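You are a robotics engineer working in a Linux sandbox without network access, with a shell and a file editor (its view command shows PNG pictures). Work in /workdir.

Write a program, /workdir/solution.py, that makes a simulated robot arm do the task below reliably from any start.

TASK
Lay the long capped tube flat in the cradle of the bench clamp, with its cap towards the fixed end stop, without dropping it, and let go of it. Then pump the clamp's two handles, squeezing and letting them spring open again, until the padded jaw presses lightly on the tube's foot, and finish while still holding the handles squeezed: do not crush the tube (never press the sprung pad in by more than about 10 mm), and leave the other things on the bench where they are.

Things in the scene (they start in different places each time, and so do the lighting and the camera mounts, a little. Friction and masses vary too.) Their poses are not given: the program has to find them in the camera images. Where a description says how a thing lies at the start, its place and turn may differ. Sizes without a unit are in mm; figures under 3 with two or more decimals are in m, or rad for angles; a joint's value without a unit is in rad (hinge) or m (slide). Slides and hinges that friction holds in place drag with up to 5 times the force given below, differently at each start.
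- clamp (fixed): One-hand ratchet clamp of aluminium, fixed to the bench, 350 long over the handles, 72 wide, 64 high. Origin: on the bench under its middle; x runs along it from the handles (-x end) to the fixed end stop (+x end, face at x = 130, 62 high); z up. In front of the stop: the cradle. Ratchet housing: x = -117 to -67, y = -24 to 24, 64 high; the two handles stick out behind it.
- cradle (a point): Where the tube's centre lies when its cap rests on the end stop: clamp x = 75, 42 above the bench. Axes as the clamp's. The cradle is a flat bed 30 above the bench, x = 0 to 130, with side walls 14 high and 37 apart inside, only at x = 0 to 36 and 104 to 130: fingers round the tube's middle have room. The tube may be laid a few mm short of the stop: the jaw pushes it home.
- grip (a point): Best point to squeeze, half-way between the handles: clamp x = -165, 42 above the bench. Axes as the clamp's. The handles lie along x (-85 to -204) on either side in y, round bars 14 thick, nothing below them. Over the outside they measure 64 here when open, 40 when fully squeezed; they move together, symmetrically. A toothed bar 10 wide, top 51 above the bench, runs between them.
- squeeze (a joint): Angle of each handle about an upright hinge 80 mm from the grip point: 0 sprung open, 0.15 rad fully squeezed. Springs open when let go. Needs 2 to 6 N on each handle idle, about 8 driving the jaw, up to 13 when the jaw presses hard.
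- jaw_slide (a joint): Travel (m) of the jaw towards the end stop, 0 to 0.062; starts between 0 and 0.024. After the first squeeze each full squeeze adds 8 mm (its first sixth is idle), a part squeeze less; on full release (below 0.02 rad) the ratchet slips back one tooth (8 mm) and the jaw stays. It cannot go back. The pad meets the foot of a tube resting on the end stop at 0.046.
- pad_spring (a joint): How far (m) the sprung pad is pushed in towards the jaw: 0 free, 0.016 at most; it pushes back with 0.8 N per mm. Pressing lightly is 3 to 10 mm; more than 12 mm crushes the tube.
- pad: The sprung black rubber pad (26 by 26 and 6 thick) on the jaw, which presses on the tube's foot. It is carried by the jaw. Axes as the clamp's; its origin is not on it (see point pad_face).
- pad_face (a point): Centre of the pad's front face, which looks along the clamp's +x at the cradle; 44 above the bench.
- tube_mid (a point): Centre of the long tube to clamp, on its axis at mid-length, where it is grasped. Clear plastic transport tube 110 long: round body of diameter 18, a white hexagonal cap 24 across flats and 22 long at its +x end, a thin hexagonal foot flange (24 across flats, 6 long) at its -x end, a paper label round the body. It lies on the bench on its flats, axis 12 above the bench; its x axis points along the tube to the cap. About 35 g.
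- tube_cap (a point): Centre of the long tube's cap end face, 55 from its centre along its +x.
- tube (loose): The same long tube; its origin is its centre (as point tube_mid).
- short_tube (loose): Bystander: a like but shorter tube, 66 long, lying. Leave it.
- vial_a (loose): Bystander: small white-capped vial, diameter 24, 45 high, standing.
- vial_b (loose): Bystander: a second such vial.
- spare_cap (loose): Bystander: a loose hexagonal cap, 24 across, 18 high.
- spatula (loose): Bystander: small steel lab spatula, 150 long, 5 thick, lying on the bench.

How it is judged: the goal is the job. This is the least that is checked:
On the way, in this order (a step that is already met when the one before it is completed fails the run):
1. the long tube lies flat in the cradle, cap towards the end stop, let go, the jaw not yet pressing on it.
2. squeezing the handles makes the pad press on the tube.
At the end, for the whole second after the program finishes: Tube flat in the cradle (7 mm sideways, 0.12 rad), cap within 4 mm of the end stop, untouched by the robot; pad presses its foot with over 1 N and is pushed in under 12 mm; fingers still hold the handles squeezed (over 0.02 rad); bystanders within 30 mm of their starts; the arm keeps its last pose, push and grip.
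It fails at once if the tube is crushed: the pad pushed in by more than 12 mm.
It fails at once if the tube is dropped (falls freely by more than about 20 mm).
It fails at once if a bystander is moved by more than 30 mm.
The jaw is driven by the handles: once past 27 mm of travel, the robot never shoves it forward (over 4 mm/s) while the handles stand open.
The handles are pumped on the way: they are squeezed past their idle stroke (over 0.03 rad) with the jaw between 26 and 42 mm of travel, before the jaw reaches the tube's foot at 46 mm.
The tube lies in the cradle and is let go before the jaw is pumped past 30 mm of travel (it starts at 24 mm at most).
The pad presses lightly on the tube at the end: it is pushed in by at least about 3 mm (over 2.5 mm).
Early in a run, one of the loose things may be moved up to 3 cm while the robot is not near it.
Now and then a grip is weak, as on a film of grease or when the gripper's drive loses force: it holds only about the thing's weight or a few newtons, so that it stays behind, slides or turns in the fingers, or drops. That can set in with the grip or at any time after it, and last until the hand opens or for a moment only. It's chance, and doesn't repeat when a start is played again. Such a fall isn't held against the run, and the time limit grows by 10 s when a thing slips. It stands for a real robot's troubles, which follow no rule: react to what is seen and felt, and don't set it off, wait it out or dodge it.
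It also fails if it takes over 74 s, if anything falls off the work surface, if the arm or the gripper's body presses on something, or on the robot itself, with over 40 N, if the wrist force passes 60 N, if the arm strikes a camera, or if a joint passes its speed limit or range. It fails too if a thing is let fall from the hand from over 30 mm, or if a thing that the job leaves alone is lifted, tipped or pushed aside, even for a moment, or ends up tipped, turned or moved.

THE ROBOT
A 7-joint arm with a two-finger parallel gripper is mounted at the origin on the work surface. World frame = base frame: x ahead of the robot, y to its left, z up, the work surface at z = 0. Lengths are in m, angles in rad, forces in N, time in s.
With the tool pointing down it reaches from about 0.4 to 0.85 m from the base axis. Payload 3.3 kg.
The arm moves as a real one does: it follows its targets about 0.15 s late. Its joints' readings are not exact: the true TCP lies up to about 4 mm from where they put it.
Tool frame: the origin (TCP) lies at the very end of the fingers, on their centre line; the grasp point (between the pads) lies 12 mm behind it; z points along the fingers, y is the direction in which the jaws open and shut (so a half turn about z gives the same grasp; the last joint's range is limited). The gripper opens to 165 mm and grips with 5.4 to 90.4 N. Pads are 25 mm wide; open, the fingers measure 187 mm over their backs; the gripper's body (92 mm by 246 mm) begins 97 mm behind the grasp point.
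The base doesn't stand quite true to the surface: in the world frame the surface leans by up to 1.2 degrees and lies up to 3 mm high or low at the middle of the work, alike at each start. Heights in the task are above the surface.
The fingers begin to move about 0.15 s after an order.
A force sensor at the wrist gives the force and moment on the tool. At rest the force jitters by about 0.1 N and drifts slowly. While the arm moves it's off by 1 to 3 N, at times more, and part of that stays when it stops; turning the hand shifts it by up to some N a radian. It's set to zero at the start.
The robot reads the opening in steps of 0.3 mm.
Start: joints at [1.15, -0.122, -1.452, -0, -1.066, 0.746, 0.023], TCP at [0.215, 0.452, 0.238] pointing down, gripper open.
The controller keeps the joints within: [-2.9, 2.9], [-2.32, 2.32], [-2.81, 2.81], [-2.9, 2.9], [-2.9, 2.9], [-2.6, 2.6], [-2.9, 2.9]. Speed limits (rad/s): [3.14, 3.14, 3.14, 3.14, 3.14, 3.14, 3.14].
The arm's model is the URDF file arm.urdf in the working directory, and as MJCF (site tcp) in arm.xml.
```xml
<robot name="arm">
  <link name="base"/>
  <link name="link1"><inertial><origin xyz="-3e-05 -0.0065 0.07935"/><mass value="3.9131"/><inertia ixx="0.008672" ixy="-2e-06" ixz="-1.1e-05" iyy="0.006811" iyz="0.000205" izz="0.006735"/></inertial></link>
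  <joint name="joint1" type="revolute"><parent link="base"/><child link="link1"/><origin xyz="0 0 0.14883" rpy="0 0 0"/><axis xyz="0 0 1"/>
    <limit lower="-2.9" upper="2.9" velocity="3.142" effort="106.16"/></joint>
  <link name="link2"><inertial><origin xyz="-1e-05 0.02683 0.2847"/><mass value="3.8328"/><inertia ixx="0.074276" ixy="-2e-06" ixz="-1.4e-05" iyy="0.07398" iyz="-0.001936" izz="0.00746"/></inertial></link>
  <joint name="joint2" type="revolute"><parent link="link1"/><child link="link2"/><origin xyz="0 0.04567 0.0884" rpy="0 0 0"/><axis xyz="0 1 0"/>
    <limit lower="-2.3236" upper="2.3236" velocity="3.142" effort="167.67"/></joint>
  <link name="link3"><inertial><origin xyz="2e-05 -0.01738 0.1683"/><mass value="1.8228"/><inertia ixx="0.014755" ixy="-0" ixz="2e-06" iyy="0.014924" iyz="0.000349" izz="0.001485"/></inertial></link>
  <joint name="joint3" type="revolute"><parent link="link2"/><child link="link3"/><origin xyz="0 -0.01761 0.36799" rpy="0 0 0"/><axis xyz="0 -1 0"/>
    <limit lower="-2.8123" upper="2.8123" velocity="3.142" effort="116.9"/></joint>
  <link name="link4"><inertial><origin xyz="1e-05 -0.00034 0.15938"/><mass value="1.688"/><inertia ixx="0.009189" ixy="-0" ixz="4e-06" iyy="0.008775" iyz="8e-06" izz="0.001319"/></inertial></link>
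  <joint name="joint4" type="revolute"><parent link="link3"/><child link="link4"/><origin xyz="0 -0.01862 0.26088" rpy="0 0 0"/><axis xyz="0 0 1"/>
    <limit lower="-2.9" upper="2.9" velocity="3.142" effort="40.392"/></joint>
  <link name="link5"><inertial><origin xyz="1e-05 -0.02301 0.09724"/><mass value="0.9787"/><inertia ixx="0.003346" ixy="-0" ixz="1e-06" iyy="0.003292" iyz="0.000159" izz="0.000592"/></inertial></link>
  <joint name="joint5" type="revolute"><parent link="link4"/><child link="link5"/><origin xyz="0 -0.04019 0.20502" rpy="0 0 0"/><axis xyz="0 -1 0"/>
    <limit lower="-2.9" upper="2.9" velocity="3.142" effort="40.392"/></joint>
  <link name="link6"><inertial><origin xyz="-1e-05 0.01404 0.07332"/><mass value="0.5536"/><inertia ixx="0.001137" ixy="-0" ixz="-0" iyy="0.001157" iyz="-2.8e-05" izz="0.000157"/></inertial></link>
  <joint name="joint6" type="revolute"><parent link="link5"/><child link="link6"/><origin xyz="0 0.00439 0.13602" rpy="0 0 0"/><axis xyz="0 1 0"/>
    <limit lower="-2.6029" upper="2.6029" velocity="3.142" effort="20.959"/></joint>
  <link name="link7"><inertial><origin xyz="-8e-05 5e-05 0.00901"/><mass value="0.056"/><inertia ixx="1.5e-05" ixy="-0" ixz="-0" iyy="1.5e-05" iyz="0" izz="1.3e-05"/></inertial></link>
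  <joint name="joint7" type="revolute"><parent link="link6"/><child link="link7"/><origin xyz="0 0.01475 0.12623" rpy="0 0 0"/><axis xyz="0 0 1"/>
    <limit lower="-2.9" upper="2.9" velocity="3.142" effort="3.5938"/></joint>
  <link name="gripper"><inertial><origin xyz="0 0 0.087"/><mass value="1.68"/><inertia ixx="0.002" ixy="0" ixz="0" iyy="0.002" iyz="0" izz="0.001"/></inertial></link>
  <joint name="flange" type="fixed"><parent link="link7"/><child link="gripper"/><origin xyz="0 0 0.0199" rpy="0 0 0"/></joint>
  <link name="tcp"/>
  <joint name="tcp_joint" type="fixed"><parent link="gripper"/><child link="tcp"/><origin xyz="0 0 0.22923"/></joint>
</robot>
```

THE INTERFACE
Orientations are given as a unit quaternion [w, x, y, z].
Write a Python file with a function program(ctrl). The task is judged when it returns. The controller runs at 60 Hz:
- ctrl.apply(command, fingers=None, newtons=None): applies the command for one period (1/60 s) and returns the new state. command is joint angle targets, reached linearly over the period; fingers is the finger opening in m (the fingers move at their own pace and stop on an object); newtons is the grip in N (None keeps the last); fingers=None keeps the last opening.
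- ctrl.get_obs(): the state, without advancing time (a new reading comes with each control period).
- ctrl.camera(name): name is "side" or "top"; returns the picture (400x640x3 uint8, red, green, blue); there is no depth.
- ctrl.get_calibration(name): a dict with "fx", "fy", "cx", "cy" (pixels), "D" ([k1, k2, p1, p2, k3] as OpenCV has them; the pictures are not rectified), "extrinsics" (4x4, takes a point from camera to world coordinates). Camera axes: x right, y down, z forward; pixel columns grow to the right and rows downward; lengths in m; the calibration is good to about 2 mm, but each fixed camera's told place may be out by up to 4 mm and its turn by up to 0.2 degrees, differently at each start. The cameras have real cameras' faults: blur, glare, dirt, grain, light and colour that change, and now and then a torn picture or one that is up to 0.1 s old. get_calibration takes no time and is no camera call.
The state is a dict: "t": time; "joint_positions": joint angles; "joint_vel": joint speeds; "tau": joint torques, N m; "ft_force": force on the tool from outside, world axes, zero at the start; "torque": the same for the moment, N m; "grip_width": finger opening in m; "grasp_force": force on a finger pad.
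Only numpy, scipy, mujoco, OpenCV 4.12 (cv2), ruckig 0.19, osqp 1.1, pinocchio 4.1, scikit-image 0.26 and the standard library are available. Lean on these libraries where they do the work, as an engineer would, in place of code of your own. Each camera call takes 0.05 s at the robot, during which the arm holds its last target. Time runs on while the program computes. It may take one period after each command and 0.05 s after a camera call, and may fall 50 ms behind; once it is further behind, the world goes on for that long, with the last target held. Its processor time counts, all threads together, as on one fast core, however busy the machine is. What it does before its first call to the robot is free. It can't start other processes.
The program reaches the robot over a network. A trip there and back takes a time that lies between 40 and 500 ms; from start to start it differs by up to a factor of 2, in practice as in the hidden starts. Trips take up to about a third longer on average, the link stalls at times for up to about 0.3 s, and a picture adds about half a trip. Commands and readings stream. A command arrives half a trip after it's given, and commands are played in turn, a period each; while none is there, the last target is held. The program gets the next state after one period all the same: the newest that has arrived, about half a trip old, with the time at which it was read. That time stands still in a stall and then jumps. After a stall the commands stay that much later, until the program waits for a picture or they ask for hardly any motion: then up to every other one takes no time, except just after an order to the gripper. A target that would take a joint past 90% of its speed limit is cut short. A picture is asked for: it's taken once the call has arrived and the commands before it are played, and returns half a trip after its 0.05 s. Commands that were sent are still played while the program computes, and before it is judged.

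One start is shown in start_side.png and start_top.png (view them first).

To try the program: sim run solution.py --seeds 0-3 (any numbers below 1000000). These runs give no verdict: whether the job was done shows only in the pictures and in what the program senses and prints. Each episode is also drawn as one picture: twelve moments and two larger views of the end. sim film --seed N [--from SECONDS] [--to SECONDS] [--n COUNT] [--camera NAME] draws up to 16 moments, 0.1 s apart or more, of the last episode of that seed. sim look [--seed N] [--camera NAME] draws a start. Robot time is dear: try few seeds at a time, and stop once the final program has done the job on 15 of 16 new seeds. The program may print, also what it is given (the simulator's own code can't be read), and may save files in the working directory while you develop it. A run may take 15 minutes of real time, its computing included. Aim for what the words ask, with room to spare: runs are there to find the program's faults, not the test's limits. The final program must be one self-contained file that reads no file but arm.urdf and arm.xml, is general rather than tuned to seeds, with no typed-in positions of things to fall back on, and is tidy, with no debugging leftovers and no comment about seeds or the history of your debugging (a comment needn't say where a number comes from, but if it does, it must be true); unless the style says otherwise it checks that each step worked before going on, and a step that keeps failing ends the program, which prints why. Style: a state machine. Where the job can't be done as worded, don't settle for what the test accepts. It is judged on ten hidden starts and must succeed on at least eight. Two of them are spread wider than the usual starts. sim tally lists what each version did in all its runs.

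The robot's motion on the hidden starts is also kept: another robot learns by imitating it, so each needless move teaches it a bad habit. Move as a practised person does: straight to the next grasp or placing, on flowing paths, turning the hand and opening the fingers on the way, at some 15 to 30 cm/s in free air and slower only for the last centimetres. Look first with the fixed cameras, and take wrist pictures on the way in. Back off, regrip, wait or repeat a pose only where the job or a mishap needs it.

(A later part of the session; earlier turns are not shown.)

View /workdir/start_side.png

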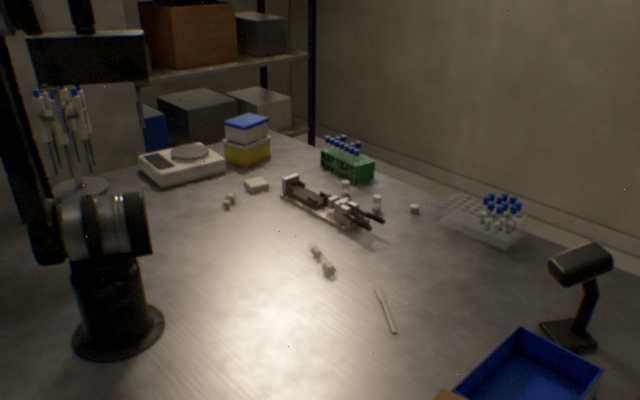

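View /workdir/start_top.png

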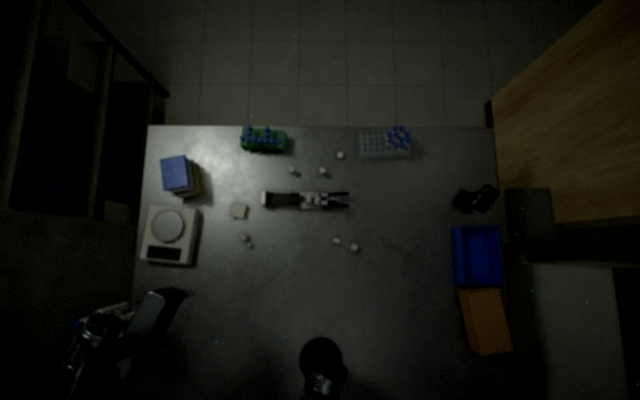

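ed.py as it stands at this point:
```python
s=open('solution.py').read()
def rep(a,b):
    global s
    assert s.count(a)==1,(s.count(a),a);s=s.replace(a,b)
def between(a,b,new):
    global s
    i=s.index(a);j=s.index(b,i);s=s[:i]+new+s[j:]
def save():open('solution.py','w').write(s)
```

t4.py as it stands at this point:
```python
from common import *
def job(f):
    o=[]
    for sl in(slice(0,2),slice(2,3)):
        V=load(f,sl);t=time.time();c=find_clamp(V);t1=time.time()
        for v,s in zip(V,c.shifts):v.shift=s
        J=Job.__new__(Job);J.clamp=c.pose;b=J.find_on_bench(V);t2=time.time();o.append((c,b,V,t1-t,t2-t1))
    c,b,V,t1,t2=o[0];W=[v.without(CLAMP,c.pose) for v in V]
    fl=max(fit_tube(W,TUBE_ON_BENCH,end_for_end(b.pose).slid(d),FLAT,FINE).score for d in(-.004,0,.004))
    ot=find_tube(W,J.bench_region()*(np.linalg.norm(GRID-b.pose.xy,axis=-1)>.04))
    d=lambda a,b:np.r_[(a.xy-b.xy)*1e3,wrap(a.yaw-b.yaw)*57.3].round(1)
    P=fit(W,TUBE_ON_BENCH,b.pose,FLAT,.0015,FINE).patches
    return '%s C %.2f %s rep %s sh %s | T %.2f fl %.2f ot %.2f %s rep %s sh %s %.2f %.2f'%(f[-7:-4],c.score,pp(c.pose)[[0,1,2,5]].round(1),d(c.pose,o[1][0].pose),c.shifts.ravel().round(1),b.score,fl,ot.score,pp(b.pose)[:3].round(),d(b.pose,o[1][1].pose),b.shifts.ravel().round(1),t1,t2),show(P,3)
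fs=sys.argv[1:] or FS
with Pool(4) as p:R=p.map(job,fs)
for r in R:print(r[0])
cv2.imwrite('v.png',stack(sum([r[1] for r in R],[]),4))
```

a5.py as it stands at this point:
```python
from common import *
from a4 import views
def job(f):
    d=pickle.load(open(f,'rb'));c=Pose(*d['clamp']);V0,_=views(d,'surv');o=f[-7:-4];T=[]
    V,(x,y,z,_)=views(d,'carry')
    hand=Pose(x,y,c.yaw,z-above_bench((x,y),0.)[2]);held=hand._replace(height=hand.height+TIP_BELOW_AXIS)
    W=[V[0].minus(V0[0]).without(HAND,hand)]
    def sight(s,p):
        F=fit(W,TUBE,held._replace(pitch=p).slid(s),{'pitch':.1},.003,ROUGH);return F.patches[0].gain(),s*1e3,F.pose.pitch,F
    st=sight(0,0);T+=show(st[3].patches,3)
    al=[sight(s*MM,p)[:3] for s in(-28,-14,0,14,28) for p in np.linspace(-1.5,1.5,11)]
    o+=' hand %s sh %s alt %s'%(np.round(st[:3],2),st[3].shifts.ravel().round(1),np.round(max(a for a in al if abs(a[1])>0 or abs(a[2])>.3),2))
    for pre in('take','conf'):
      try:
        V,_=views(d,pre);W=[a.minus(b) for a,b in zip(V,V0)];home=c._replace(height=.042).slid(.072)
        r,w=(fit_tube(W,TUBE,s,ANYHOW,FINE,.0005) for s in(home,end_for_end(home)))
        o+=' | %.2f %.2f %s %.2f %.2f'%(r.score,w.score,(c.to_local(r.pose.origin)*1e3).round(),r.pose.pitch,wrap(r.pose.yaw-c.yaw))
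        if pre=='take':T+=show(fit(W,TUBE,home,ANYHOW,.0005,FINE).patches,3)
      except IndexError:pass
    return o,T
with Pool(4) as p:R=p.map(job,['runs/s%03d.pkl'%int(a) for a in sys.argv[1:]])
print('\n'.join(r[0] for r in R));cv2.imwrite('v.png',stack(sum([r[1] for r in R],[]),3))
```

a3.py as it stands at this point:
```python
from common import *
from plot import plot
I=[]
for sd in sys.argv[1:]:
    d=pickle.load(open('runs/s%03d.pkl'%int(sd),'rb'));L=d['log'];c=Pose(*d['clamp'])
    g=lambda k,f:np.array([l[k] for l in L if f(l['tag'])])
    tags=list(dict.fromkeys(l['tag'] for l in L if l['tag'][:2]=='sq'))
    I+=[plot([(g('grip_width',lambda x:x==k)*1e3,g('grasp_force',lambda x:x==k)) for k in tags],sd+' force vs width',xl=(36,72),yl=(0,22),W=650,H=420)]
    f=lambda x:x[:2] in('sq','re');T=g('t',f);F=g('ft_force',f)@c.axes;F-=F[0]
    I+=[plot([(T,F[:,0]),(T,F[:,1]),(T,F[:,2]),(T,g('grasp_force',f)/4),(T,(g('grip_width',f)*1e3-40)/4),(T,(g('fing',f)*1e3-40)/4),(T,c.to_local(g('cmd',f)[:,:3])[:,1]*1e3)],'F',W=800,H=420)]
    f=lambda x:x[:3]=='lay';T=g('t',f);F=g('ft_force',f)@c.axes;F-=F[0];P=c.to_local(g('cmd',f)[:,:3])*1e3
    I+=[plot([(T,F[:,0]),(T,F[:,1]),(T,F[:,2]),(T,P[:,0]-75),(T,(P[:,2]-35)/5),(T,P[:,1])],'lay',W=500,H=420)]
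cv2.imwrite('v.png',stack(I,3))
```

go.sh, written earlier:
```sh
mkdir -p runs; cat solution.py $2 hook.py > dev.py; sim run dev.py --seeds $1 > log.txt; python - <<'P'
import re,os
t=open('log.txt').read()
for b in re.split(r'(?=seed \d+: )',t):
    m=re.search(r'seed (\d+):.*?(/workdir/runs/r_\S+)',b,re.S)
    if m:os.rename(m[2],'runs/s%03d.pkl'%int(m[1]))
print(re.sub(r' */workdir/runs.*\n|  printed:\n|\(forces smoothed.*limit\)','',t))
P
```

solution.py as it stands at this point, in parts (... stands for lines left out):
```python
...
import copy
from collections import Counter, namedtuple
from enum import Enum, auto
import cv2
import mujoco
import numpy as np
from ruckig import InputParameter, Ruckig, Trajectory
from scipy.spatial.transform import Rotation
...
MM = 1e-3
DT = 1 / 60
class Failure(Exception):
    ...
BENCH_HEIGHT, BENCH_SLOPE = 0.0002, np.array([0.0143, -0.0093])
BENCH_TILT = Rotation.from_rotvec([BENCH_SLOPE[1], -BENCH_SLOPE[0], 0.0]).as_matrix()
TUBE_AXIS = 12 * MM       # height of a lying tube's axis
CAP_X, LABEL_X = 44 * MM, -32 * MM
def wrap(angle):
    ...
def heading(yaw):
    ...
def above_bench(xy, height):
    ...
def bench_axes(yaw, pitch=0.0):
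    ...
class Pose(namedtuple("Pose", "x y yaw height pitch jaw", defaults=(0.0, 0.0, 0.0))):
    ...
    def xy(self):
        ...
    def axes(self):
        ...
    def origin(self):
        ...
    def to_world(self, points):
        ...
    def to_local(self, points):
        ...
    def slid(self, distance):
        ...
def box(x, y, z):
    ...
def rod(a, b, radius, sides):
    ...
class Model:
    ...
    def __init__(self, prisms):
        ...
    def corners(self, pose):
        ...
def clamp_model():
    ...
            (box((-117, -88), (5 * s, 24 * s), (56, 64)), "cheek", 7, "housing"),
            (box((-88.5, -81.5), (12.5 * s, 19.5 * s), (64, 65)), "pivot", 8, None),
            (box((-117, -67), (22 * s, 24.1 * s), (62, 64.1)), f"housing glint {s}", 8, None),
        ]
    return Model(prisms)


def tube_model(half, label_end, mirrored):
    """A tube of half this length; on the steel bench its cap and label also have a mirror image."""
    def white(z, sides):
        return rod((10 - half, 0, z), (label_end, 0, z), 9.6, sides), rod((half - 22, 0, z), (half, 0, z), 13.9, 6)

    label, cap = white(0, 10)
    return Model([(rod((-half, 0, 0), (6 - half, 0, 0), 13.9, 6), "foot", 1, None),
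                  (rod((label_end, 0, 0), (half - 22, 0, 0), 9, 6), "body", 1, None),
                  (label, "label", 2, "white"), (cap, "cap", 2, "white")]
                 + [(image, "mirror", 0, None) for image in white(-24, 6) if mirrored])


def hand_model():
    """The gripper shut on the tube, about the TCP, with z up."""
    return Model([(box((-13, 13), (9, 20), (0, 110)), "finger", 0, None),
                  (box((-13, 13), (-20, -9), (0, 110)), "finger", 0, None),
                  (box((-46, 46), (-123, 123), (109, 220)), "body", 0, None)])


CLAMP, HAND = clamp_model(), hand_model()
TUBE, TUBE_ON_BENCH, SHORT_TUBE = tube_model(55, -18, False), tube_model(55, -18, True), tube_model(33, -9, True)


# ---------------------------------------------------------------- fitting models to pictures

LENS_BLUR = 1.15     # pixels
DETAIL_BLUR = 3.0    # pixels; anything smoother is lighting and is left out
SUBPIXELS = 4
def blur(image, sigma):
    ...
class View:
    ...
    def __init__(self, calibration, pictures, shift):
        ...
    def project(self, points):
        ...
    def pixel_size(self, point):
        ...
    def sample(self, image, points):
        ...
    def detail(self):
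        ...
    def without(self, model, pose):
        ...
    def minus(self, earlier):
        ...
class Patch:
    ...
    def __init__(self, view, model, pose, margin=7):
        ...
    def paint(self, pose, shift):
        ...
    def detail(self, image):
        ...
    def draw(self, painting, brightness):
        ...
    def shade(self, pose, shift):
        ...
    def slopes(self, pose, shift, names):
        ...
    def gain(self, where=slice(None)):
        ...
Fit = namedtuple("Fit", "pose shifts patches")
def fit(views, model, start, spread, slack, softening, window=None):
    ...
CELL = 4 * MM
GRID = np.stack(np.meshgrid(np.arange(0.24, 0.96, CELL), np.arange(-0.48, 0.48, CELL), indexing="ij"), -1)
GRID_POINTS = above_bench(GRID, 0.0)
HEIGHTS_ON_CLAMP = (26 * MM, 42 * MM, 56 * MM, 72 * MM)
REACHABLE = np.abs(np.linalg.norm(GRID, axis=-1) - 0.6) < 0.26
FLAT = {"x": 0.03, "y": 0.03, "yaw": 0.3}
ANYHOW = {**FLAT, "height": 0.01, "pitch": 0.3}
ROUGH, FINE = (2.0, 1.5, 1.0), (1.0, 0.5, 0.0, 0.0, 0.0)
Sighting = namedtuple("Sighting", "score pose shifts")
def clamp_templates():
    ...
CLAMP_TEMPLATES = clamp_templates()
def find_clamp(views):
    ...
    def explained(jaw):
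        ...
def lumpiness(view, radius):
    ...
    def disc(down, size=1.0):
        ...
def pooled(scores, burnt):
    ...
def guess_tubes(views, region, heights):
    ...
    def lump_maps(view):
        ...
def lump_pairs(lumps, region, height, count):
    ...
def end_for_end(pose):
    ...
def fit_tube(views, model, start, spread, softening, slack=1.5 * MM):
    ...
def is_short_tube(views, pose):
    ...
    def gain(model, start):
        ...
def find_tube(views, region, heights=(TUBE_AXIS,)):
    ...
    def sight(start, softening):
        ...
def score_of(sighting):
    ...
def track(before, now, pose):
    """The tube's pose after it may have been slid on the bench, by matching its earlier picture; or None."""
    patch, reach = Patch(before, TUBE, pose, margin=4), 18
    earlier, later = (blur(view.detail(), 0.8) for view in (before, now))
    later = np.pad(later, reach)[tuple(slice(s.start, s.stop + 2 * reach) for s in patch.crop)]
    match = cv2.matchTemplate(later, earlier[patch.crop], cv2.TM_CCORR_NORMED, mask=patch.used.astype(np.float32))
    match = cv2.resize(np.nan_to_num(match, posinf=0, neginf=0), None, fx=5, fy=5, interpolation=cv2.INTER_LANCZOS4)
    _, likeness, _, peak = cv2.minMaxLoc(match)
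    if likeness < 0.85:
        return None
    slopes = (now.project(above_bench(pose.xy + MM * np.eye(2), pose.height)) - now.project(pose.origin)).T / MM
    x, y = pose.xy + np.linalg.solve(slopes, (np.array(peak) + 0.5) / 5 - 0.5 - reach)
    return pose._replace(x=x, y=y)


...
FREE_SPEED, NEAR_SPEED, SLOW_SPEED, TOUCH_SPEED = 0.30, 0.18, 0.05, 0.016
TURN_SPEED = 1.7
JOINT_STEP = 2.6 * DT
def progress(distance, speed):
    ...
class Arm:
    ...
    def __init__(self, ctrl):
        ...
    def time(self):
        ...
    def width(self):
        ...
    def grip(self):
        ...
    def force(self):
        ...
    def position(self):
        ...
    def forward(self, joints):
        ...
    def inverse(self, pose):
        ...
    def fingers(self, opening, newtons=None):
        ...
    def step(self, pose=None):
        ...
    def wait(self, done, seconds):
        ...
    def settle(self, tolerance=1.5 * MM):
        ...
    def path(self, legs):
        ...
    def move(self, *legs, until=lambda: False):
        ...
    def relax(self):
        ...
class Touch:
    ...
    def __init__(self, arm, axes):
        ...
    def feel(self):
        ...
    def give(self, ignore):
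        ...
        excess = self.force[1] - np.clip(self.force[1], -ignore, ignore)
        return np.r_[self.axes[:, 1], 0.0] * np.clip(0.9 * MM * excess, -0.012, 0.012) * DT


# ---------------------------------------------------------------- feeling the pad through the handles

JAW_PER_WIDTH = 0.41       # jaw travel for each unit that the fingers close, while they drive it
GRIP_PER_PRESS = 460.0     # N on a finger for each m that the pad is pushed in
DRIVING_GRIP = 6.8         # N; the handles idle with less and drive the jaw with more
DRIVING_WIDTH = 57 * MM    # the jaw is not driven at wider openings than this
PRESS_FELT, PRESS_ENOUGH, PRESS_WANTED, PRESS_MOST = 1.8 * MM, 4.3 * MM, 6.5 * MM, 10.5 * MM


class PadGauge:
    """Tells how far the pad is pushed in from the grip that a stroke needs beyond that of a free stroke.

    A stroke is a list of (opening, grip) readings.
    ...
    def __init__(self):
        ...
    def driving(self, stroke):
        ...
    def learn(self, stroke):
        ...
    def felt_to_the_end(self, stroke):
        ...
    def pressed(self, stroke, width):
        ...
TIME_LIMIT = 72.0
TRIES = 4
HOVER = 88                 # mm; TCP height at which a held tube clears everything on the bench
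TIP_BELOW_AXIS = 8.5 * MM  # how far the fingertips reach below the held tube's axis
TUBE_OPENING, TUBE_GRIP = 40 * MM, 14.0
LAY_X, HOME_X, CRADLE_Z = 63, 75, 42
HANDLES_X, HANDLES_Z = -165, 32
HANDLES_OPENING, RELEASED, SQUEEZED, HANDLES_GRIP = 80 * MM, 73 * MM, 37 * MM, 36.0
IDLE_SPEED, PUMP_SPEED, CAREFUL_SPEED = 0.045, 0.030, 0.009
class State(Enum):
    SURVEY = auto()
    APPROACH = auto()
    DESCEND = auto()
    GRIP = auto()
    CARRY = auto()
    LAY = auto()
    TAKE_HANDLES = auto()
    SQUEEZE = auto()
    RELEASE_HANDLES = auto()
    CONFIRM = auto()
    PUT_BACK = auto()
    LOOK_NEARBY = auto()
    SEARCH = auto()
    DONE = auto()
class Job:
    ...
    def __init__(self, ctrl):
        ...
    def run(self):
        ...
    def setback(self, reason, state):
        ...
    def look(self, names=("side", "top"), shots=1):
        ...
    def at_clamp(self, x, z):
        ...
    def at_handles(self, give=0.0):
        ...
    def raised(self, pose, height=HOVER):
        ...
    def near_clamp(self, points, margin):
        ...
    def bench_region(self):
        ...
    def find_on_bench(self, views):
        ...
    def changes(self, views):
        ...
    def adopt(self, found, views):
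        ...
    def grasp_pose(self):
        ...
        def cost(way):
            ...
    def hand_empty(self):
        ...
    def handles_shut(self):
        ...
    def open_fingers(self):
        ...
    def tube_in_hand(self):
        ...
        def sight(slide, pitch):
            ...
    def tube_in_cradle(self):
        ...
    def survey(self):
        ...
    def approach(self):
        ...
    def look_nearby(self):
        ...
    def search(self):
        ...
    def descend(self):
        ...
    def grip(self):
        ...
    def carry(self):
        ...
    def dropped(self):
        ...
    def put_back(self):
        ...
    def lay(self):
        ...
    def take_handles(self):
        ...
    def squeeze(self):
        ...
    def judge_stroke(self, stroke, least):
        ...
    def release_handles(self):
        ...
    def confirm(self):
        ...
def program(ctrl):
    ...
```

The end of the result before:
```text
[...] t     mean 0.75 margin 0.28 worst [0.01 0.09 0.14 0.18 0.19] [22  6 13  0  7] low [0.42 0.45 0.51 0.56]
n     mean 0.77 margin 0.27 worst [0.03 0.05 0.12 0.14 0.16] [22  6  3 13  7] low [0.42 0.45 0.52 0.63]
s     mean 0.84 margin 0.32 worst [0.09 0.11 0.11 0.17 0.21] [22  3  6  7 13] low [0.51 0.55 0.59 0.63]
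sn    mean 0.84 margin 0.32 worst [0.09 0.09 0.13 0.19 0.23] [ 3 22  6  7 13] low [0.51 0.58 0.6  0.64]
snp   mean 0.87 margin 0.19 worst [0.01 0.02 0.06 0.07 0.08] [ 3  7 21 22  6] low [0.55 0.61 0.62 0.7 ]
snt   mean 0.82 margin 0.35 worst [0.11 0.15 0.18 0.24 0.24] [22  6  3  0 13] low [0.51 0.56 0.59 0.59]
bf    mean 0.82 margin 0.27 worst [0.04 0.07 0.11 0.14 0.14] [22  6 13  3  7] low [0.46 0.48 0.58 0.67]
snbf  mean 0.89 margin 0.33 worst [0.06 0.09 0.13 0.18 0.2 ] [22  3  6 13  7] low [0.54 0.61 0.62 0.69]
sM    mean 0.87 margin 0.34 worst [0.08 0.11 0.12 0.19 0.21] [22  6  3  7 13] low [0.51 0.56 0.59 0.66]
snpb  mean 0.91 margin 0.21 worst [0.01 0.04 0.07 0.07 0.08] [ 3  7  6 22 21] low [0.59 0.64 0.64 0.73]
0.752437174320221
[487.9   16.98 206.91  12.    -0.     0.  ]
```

```bash
cd /workdir; python - <<'E'
from ed import *
between("def tube_model","def hand_model",'''def tube_model(half, label_end, on_bench):
    """A tube of half this length. On the plain bench its cap and label look alike, and have shadows."""
    prisms = [
        (rod((-half, 0, 0), (6 - half, 0, 0), 13.9, 6), "foot", 1, None),
        (rod((6 - half, 0, 0), (11 - half, 0, 0), 9, 6), "body", 1, None),
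        (rod((label_end, 0, 0), (half - 22, 0, 0), 9, 6), "body", 1, None),
        (rod((11 - half, 0, 0), (label_end, 0, 0), 9.3, 10), "cap" if on_bench else "label", 2, "white"),
        (rod((half - 22, 0, 0), (half, 0, 0), 13.5, 6), "cap", 2, "white"),
    ]
    if on_bench:
        prisms += [(box((9 - half, label_end + 2), (-13, 13), (-12.2, -12)), "shadow", 0, None),
                   (box((half - 24, half + 2), (-15, 15), (-12.2, -12)), "shadow", 0, None)]
    return Model(prisms)


''')
rep("TUBE, TUBE_ON_BENCH, SHORT_TUBE = tube_model(55, -18, False), tube_model(55, -18, True), tube_model(33, -9, True)","TUBE, TUBE_ON_BENCH = tube_model(55, -18.5, False), tube_model(55, -18.5, True)\nSHORT_TUBE = tube_model(33, -9, True)")
rep("likeness < 0.85","likeness < 0.72")
save()
E
python t4.py | cut -c1-4,80- | sed 's/ sh.*\] / /' | sed 's/ .*| / /'| paste - -; python a5.py 4 7 8 11 13 22
```

```bash
cd /workdir; bash go.sh 4,7,8 | grep -v drawn;  python a4.py 4 7 8 2>&1 | tail; python a3.py 4 7 8
```

View /workdir/v.png

```text
s00 T 0.92 fl 0.67 ot 0.15 [552. 160.  52.] rep [ 0.1  0.1 -0. ] 0.60 0.56	s01 T 0.90 fl 0.51 ot 0.40 [522. 121.   8.] rep [-0.   0.1  0. ] 0.53 0.54
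s02 T 0.70 fl 0.44 ot 0.44 [476.  65.  59.] rep [0.1 0.1 0. ] 0.64 0.59	s03 T 0.83 fl 0.64 ot 0.13 [493. -39. 221.] rep [ 0.   0.1 -0. ] 0.54 0.57
s04 T 1.05 fl 0.61 ot 0.33 [499.  18.  97.] rep [-0. -0. -0.] 0.64 0.67	s05 T 0.93 fl 0.39 ot -0.17 [426.  90. 325.] rep [-0.1  0.1  0.1] 0.53 0.56
s06 T 0.56 fl 0.42 ot 0.13 [544.  37.  33.] rep [-0.8 -0.5 -0.2] 0.59 0.77	s07 T 0.78 fl 0.54 ot 0.00 [ 508. -158.  123.] rep [0.2 0.  0.2] 0.54 0.60
s08 T 0.92 fl 0.42 ot 0.14 [491. 107. 265.] rep [ 0.  -0.2 -0. ] 0.56 0.59	s09 T 0.64 fl 0.27 ot 0.15 [487. 170. 264.] rep [ 0.  -0.   0.2] 0.60 0.71
s10 T 0.80 fl 0.36 ot 0.32 [464. 154. 191.] rep [0.1 0.1 0. ] 0.71 0.61	s11 T 0.89 fl 0.32 ot 0.24 [ 419. -162.  351.] rep [-2.5 -5.4 -0.1] 0.56 0.62
s12 T 0.95 fl 0.56 ot 0.35 [530. 129. 164.] rep [-0.   0.  -0.1] 0.53 0.60	s13 T 0.60 fl 0.36 ot 0.36 [495.  46. 207.] rep [0.1 0.1 0.2] 0.55 0.78
s14 T 1.00 fl 0.52 ot 0.23 [517. 127.  11.] rep [-0.1 -0.2 -0.1] 0.56 0.58	s15 T 0.81 fl 0.44 ot 0.24 [540. 143. 224.] rep [-0.  -0.1 -0.1] 0.57 0.56
s16 T 1.13 fl 0.66 ot 0.29 [519. 213. 103.] rep [ 0.5  0.4 -0.1] 0.59 0.54	s17 T 0.88 fl 0.45 ot 0.26 [472.  34. 336.] rep [-0.2  0.1  0.1] 0.52 0.50
s18 T 0.72 fl 0.42 ot 0.27 [494. 115. -11.] rep [ 0.  -0.  -0.2] 0.53 0.54	s19 T 1.08 fl 0.67 ot 0.26 [535. 175.  56.] rep [-0.1 -0.1 -0. ] 0.53 0.55
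s20 T 0.95 fl 0.50 ot 0.27 [ 437. -109.  211.] rep [0.2 0.2 0. ] 0.55 0.55	s21 T 0.81 fl 0.51 ot 0.26 [490. -35. 308.] rep [ 0.1  0.  -0.1] 0.54 0.56
s22 T 0.52 fl 0.39 ot 0.14 [469. 137. 244.] rep [ 0.1 -0.2 -0.1] 0.52 0.73	s23 T 0.86 fl 0.39 ot 0.09 [450.  35.  98.] rep [ 0.1 -0.2 -0. ] 0.54 0.55
004 hand [ 0.64  0.   -0.  ] sh [-0.7  0.2] alt [ 0.66 14.   -0.01] | 0.98 0.69 [72.  4. 44.] 0.00 -0.01
007 hand [ 0.35  0.   -0.  ] sh [-2.2 -0.3] alt [ 0.43 14.   -0.01] | 0.96 0.66 [74.  5. 45.] -0.00 -0.03
008 hand [1.3  0.   0.02] sh [-0.7 -0.9] alt [ 1.21 14.    0.02] | 1.08 0.74 [73.  1. 43.] -0.01 -0.01
011 hand [ 0.98  0.   -0.  ] sh [-0.6 -0.9] alt [ 0.99 14.   -0.01] | 1.05 0.67 [72.  5. 47.] -0.01 -0.01
013 hand [0.77 0.   0.06] sh [-1.8 -1.8] alt [ 0.8  14.    0.06] | 0.97 0.69 [74.  0. 42.] 0.01 -0.02
022 hand [ 0.81  0.   -0.03] sh [-0.1 -0.4] alt [  0.67 -14.    -0.05] | 0.62 0.53 [76.  2. 42.] -0.04 -0.01
```

```text
seed 4: ran (23.66 s, 1.23 s of it while the program computed)
  peaks : {'wrist_N': 8.4, 'joint_speed': 0.32}
    done: after 5 strokes the pad is pushed in by 5.9 mm
    survey@0.0 approa@0.0 look_n@4.2 descen@4.2 grip@5.8 carry@6.2 [[ 0.001 -0.001]] lay@8.0 take_h@10.2 [True] squeez@12.8 (0.0) releas@14.2 squeez@14.7 (0.0) releas@16.0 squeez@16.5 (0.0) releas@17.9 squeez@18.4 (0.0) releas@19.8 squeez@20.4 (5.9) confir@21.8 [True]
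seed 7: ran (26.6 s, 1.47 s of it while the program computed)
  peaks : {'wrist_N': 9.19, 'joint_speed': 0.38}
    done: after 6 strokes the pad is pushed in by 5.8 mm
    survey@0.0 approa@0.0 look_n@4.5 descen@4.5 grip@5.9 carry@6.3 [[0. 0.]] lay@9.1 take_h@11.6 [True] squeez@14.3 (0.0) releas@15.7 squeez@16.1 (0.0) releas@17.5 squeez@18.0 (0.0) releas@19.3 squeez@19.8 (0.0) releas@21.1 squeez@21.6 (0.0) releas@23.0 squeez@23.5 (5.8) confir@24.8 [True]
seed 8: ran (23.32 s, 1.12 s of it while the program computed)
  peaks : {'wrist_N': 9.12, 'joint_speed': 0.53}
    3.7 s: the tube has moved
    done: after 4 strokes the pad is pushed in by 5.4 mm
    survey@0.0 approa@0.0 look_n@3.7 descen@3.7 grip@5.6 carry@5.9 [[0.001 0.014]] lay@8.9 take_h@11.2 [True] squeez@13.9 (0.0) releas@15.4 squeez@15.9 (0.0) releas@17.2 squeez@17.7 (0.0) releas@19.2 squeez@19.7 (5.4) confir@21.4 [True]
3 run

004 jaw0 15.0 pred 7.1 first 71.3 shut 38.8 gauge [0.  0.  5.9] seen 8.8 | stop [76.7  0.5 34.8] Fmax [7.9 2.1 1.8] centre -3.1
007 jaw0 7.3 pred 6.8 first 68.8 shut 38.8 gauge [1.3 0.  2.1 5.8] seen 7.2 | stop [77.4  0.  35.1] Fmax [9.5 2.5 2.9] centre -2.3
008 jaw0 21.6 pred 7.2 first 64.2 shut 38.4 gauge [0.  5.4] seen 7.8 | stop [76.3  0.  35.4] Fmax [9.3 2.1 1.9] centre 0.6
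```

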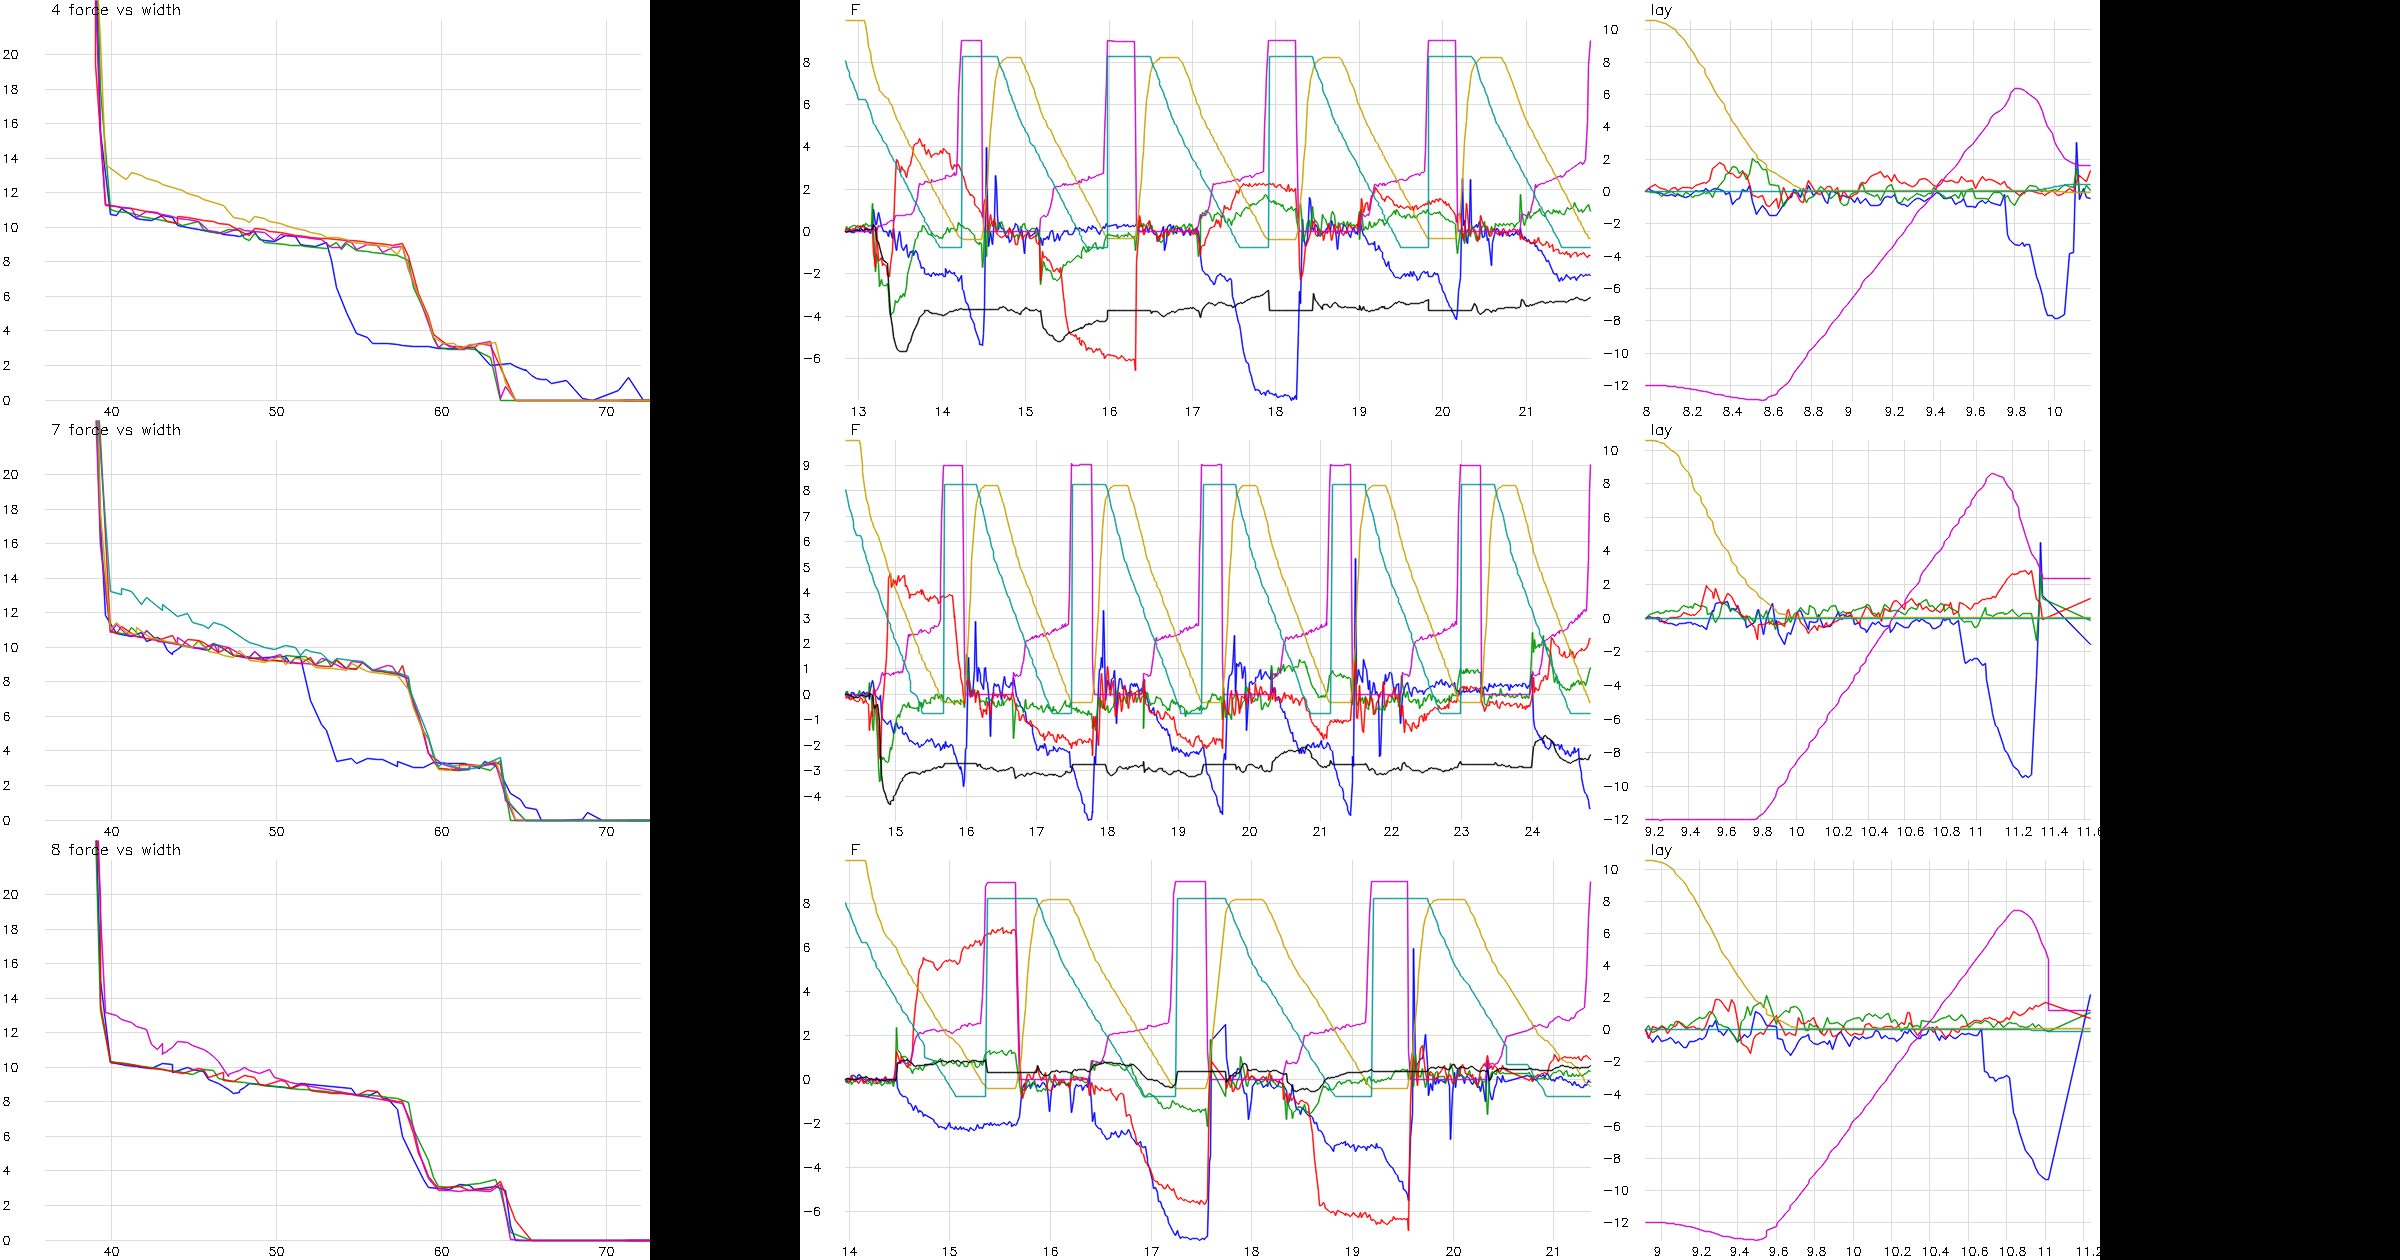

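```bash
cd /workdir; python - <<'E'
from ed import *
rep("GRIP_PER_PRESS = 460.0","GRIP_PER_PRESS = 410.0")
rep("1.8 * MM, 4.3 * MM, 6.5 * MM, 10.5 * MM","2.0 * MM, 4.3 * MM, 6.0 * MM, 9.5 * MM")
save()
E
cat > injA.py <<'E'
_a=Job.adopt
def adopt(s,f,v):
    _a(s,f,v)
    if not hasattr(s,'inj'):s.inj=1;s.tube=end_for_end(s.tube)
    print('adopt',np.round(s.clamp.to_local(s.tube.origin)*1e3),np.round(s.tube,3),round(f.score,2))
Job.adopt=adopt
E
cat > injB.py <<'E'
_a=Job.tube_in_hand
def tih(s):
    r=_a(s)
    if not hasattr(s,'inj'):s.inj=1;return 0.,.4
    return r
Job.tube_in_hand=tih
_j=Job.judge_stroke
def js(s,st,least):
    if s.gauge.pressed(st,least)>.0043 and not hasattr(s,'inj2'):s.inj2=1;st=[x for x in st if x[0]>.051]
    return _j(s,st,least)
Job.judge_stroke=js
E
cat > injD.py <<'E'
_a=Job.descend
def de(s):
    if not hasattr(s,'inj'):s.inj=1;s.tube=s.tube.slid(-.016)
    return _a(s)
Job.descend=de
E
bash go.sh 12 injA.py; bash go.sh 14 injB.py; bash go.sh 15 injD.py; python a4.py 12 14 15; python a3.py 12 14 15
```

View /workdir/v.png

```text
seed 12: ran (41.67 s, 2.34 s of it while the program computed)
  peaks : {'wrist_N': 10.74, 'joint_speed': 0.58}
    adopt [ 49. 139.  12.] [ 0.518  0.132  5.998  0.012 -0.     0.   ] 0.95
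    8.1 s: the tube has turned or slid in the fingers
    adopt [ 55. 125.  12.] [0.532 0.136 2.845 0.012 0.    0.   ] 1.0
    done: after 6 strokes the pad is pushed in by 6.4 mm
    survey@0.0 approa@0.0 look_n@3.5 descen@3.5 grip@5.1 carry@5.4 [[ 0.028 -1.321]] put_ba@8.1 search@12.3 descen@17.6 grip@18.9 carry@19.2 [[0.004 0.037]] lay@21.4 take_h@23.8 [True] squeez@26.4 (0.0) releas@27.8 squeez@28.2 (0.0) releas@29.8 squeez@30.4 (0.0) releas@32.2 squeez@32.8 (0.0) releas@34.4 squeez@35.0 (0.0) releas@36.6 squeez@37.2 (6.4) confir@39.6 [True]
seed 12 drawn, picture: /workdir/pics/film_47_12.png
1 run

seed 14: ran (42.55 s, 2.23 s of it while the program computed)
  peaks : {'wrist_N': 9.02, 'joint_speed': 0.58}
    6.0 s: the tube slipped from the fingers
    6.6 s: the tube has moved
    10.9 s: the tube has turned or slid in the fingers
    done: after 6 strokes the pad is pushed in by 5.9 mm
    survey@0.0 approa@0.0 look_n@3.6 descen@3.6 grip@5.1 carry@5.5 approa@6.0 look_n@6.6 descen@6.6 grip@8.2 carry@8.6 [[0.  0.4]] put_ba@10.9 search@14.7 descen@20.2 grip@21.6 carry@22.0 [[0.004 0.015]] lay@24.3 take_h@26.3 [True] squeez@28.8 (0.0) releas@30.3 squeez@30.8 (0.0) releas@32.1 squeez@32.6 (0.0) releas@33.9 squeez@34.4 (0.0) releas@35.9 squeez@36.4 (0.0) releas@37.8 squeez@38.4 (5.9) confir@40.7 [True]
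seed 14 drawn, picture: /workdir/pics/film_48_14.png
1 run

seed 15: ran (25.22 s, 1.57 s of it while the program computed)
  peaks : {'wrist_N': 11.83, 'joint_speed': 0.51}
    done: after 5 strokes the pad is pushed in by 5.5 mm
    survey@0.0 approa@0.0 look_n@3.9 descen@3.9 grip@5.5 carry@5.8 [[ 0.016 -0.052]] lay@9.2 take_h@11.5 [True] squeez@14.2 (0.0) releas@15.6 squeez@16.0 (0.0) releas@17.3 squeez@17.8 (3.1) releas@19.1 squeez@19.5 (0.0) releas@21.6 squeez@22.1 (5.5) confir@23.4 [True]
seed 15 drawn, picture: /workdir/pics/film_49_15.png
1 run

012 jaw0 10.4 pred 8.9 first 67.6 shut 39.1 gauge [1.3 2.1 0.  6.5] seen 8.4 | stop [75.5  0.1 35.3] Fmax [8.4 1.8 2.4] centre -2.1
014 jaw0 14.5 pred 13.7 first 63.9 shut 39.1 gauge [0.  0.  6.8 5.9] seen 5.1 | stop [67.5 -0.1 35.5] Fmax [9.3 1.7 1.4] centre -1.2
015 jaw0 12.1 pred 5.1 first 66.3 shut 38.8 gauge [3.1 0.  5.5] seen 5.5 | stop [57.1  0.9 34.4] Fmax [11.3  1.8  1.5] centre -0.1
```

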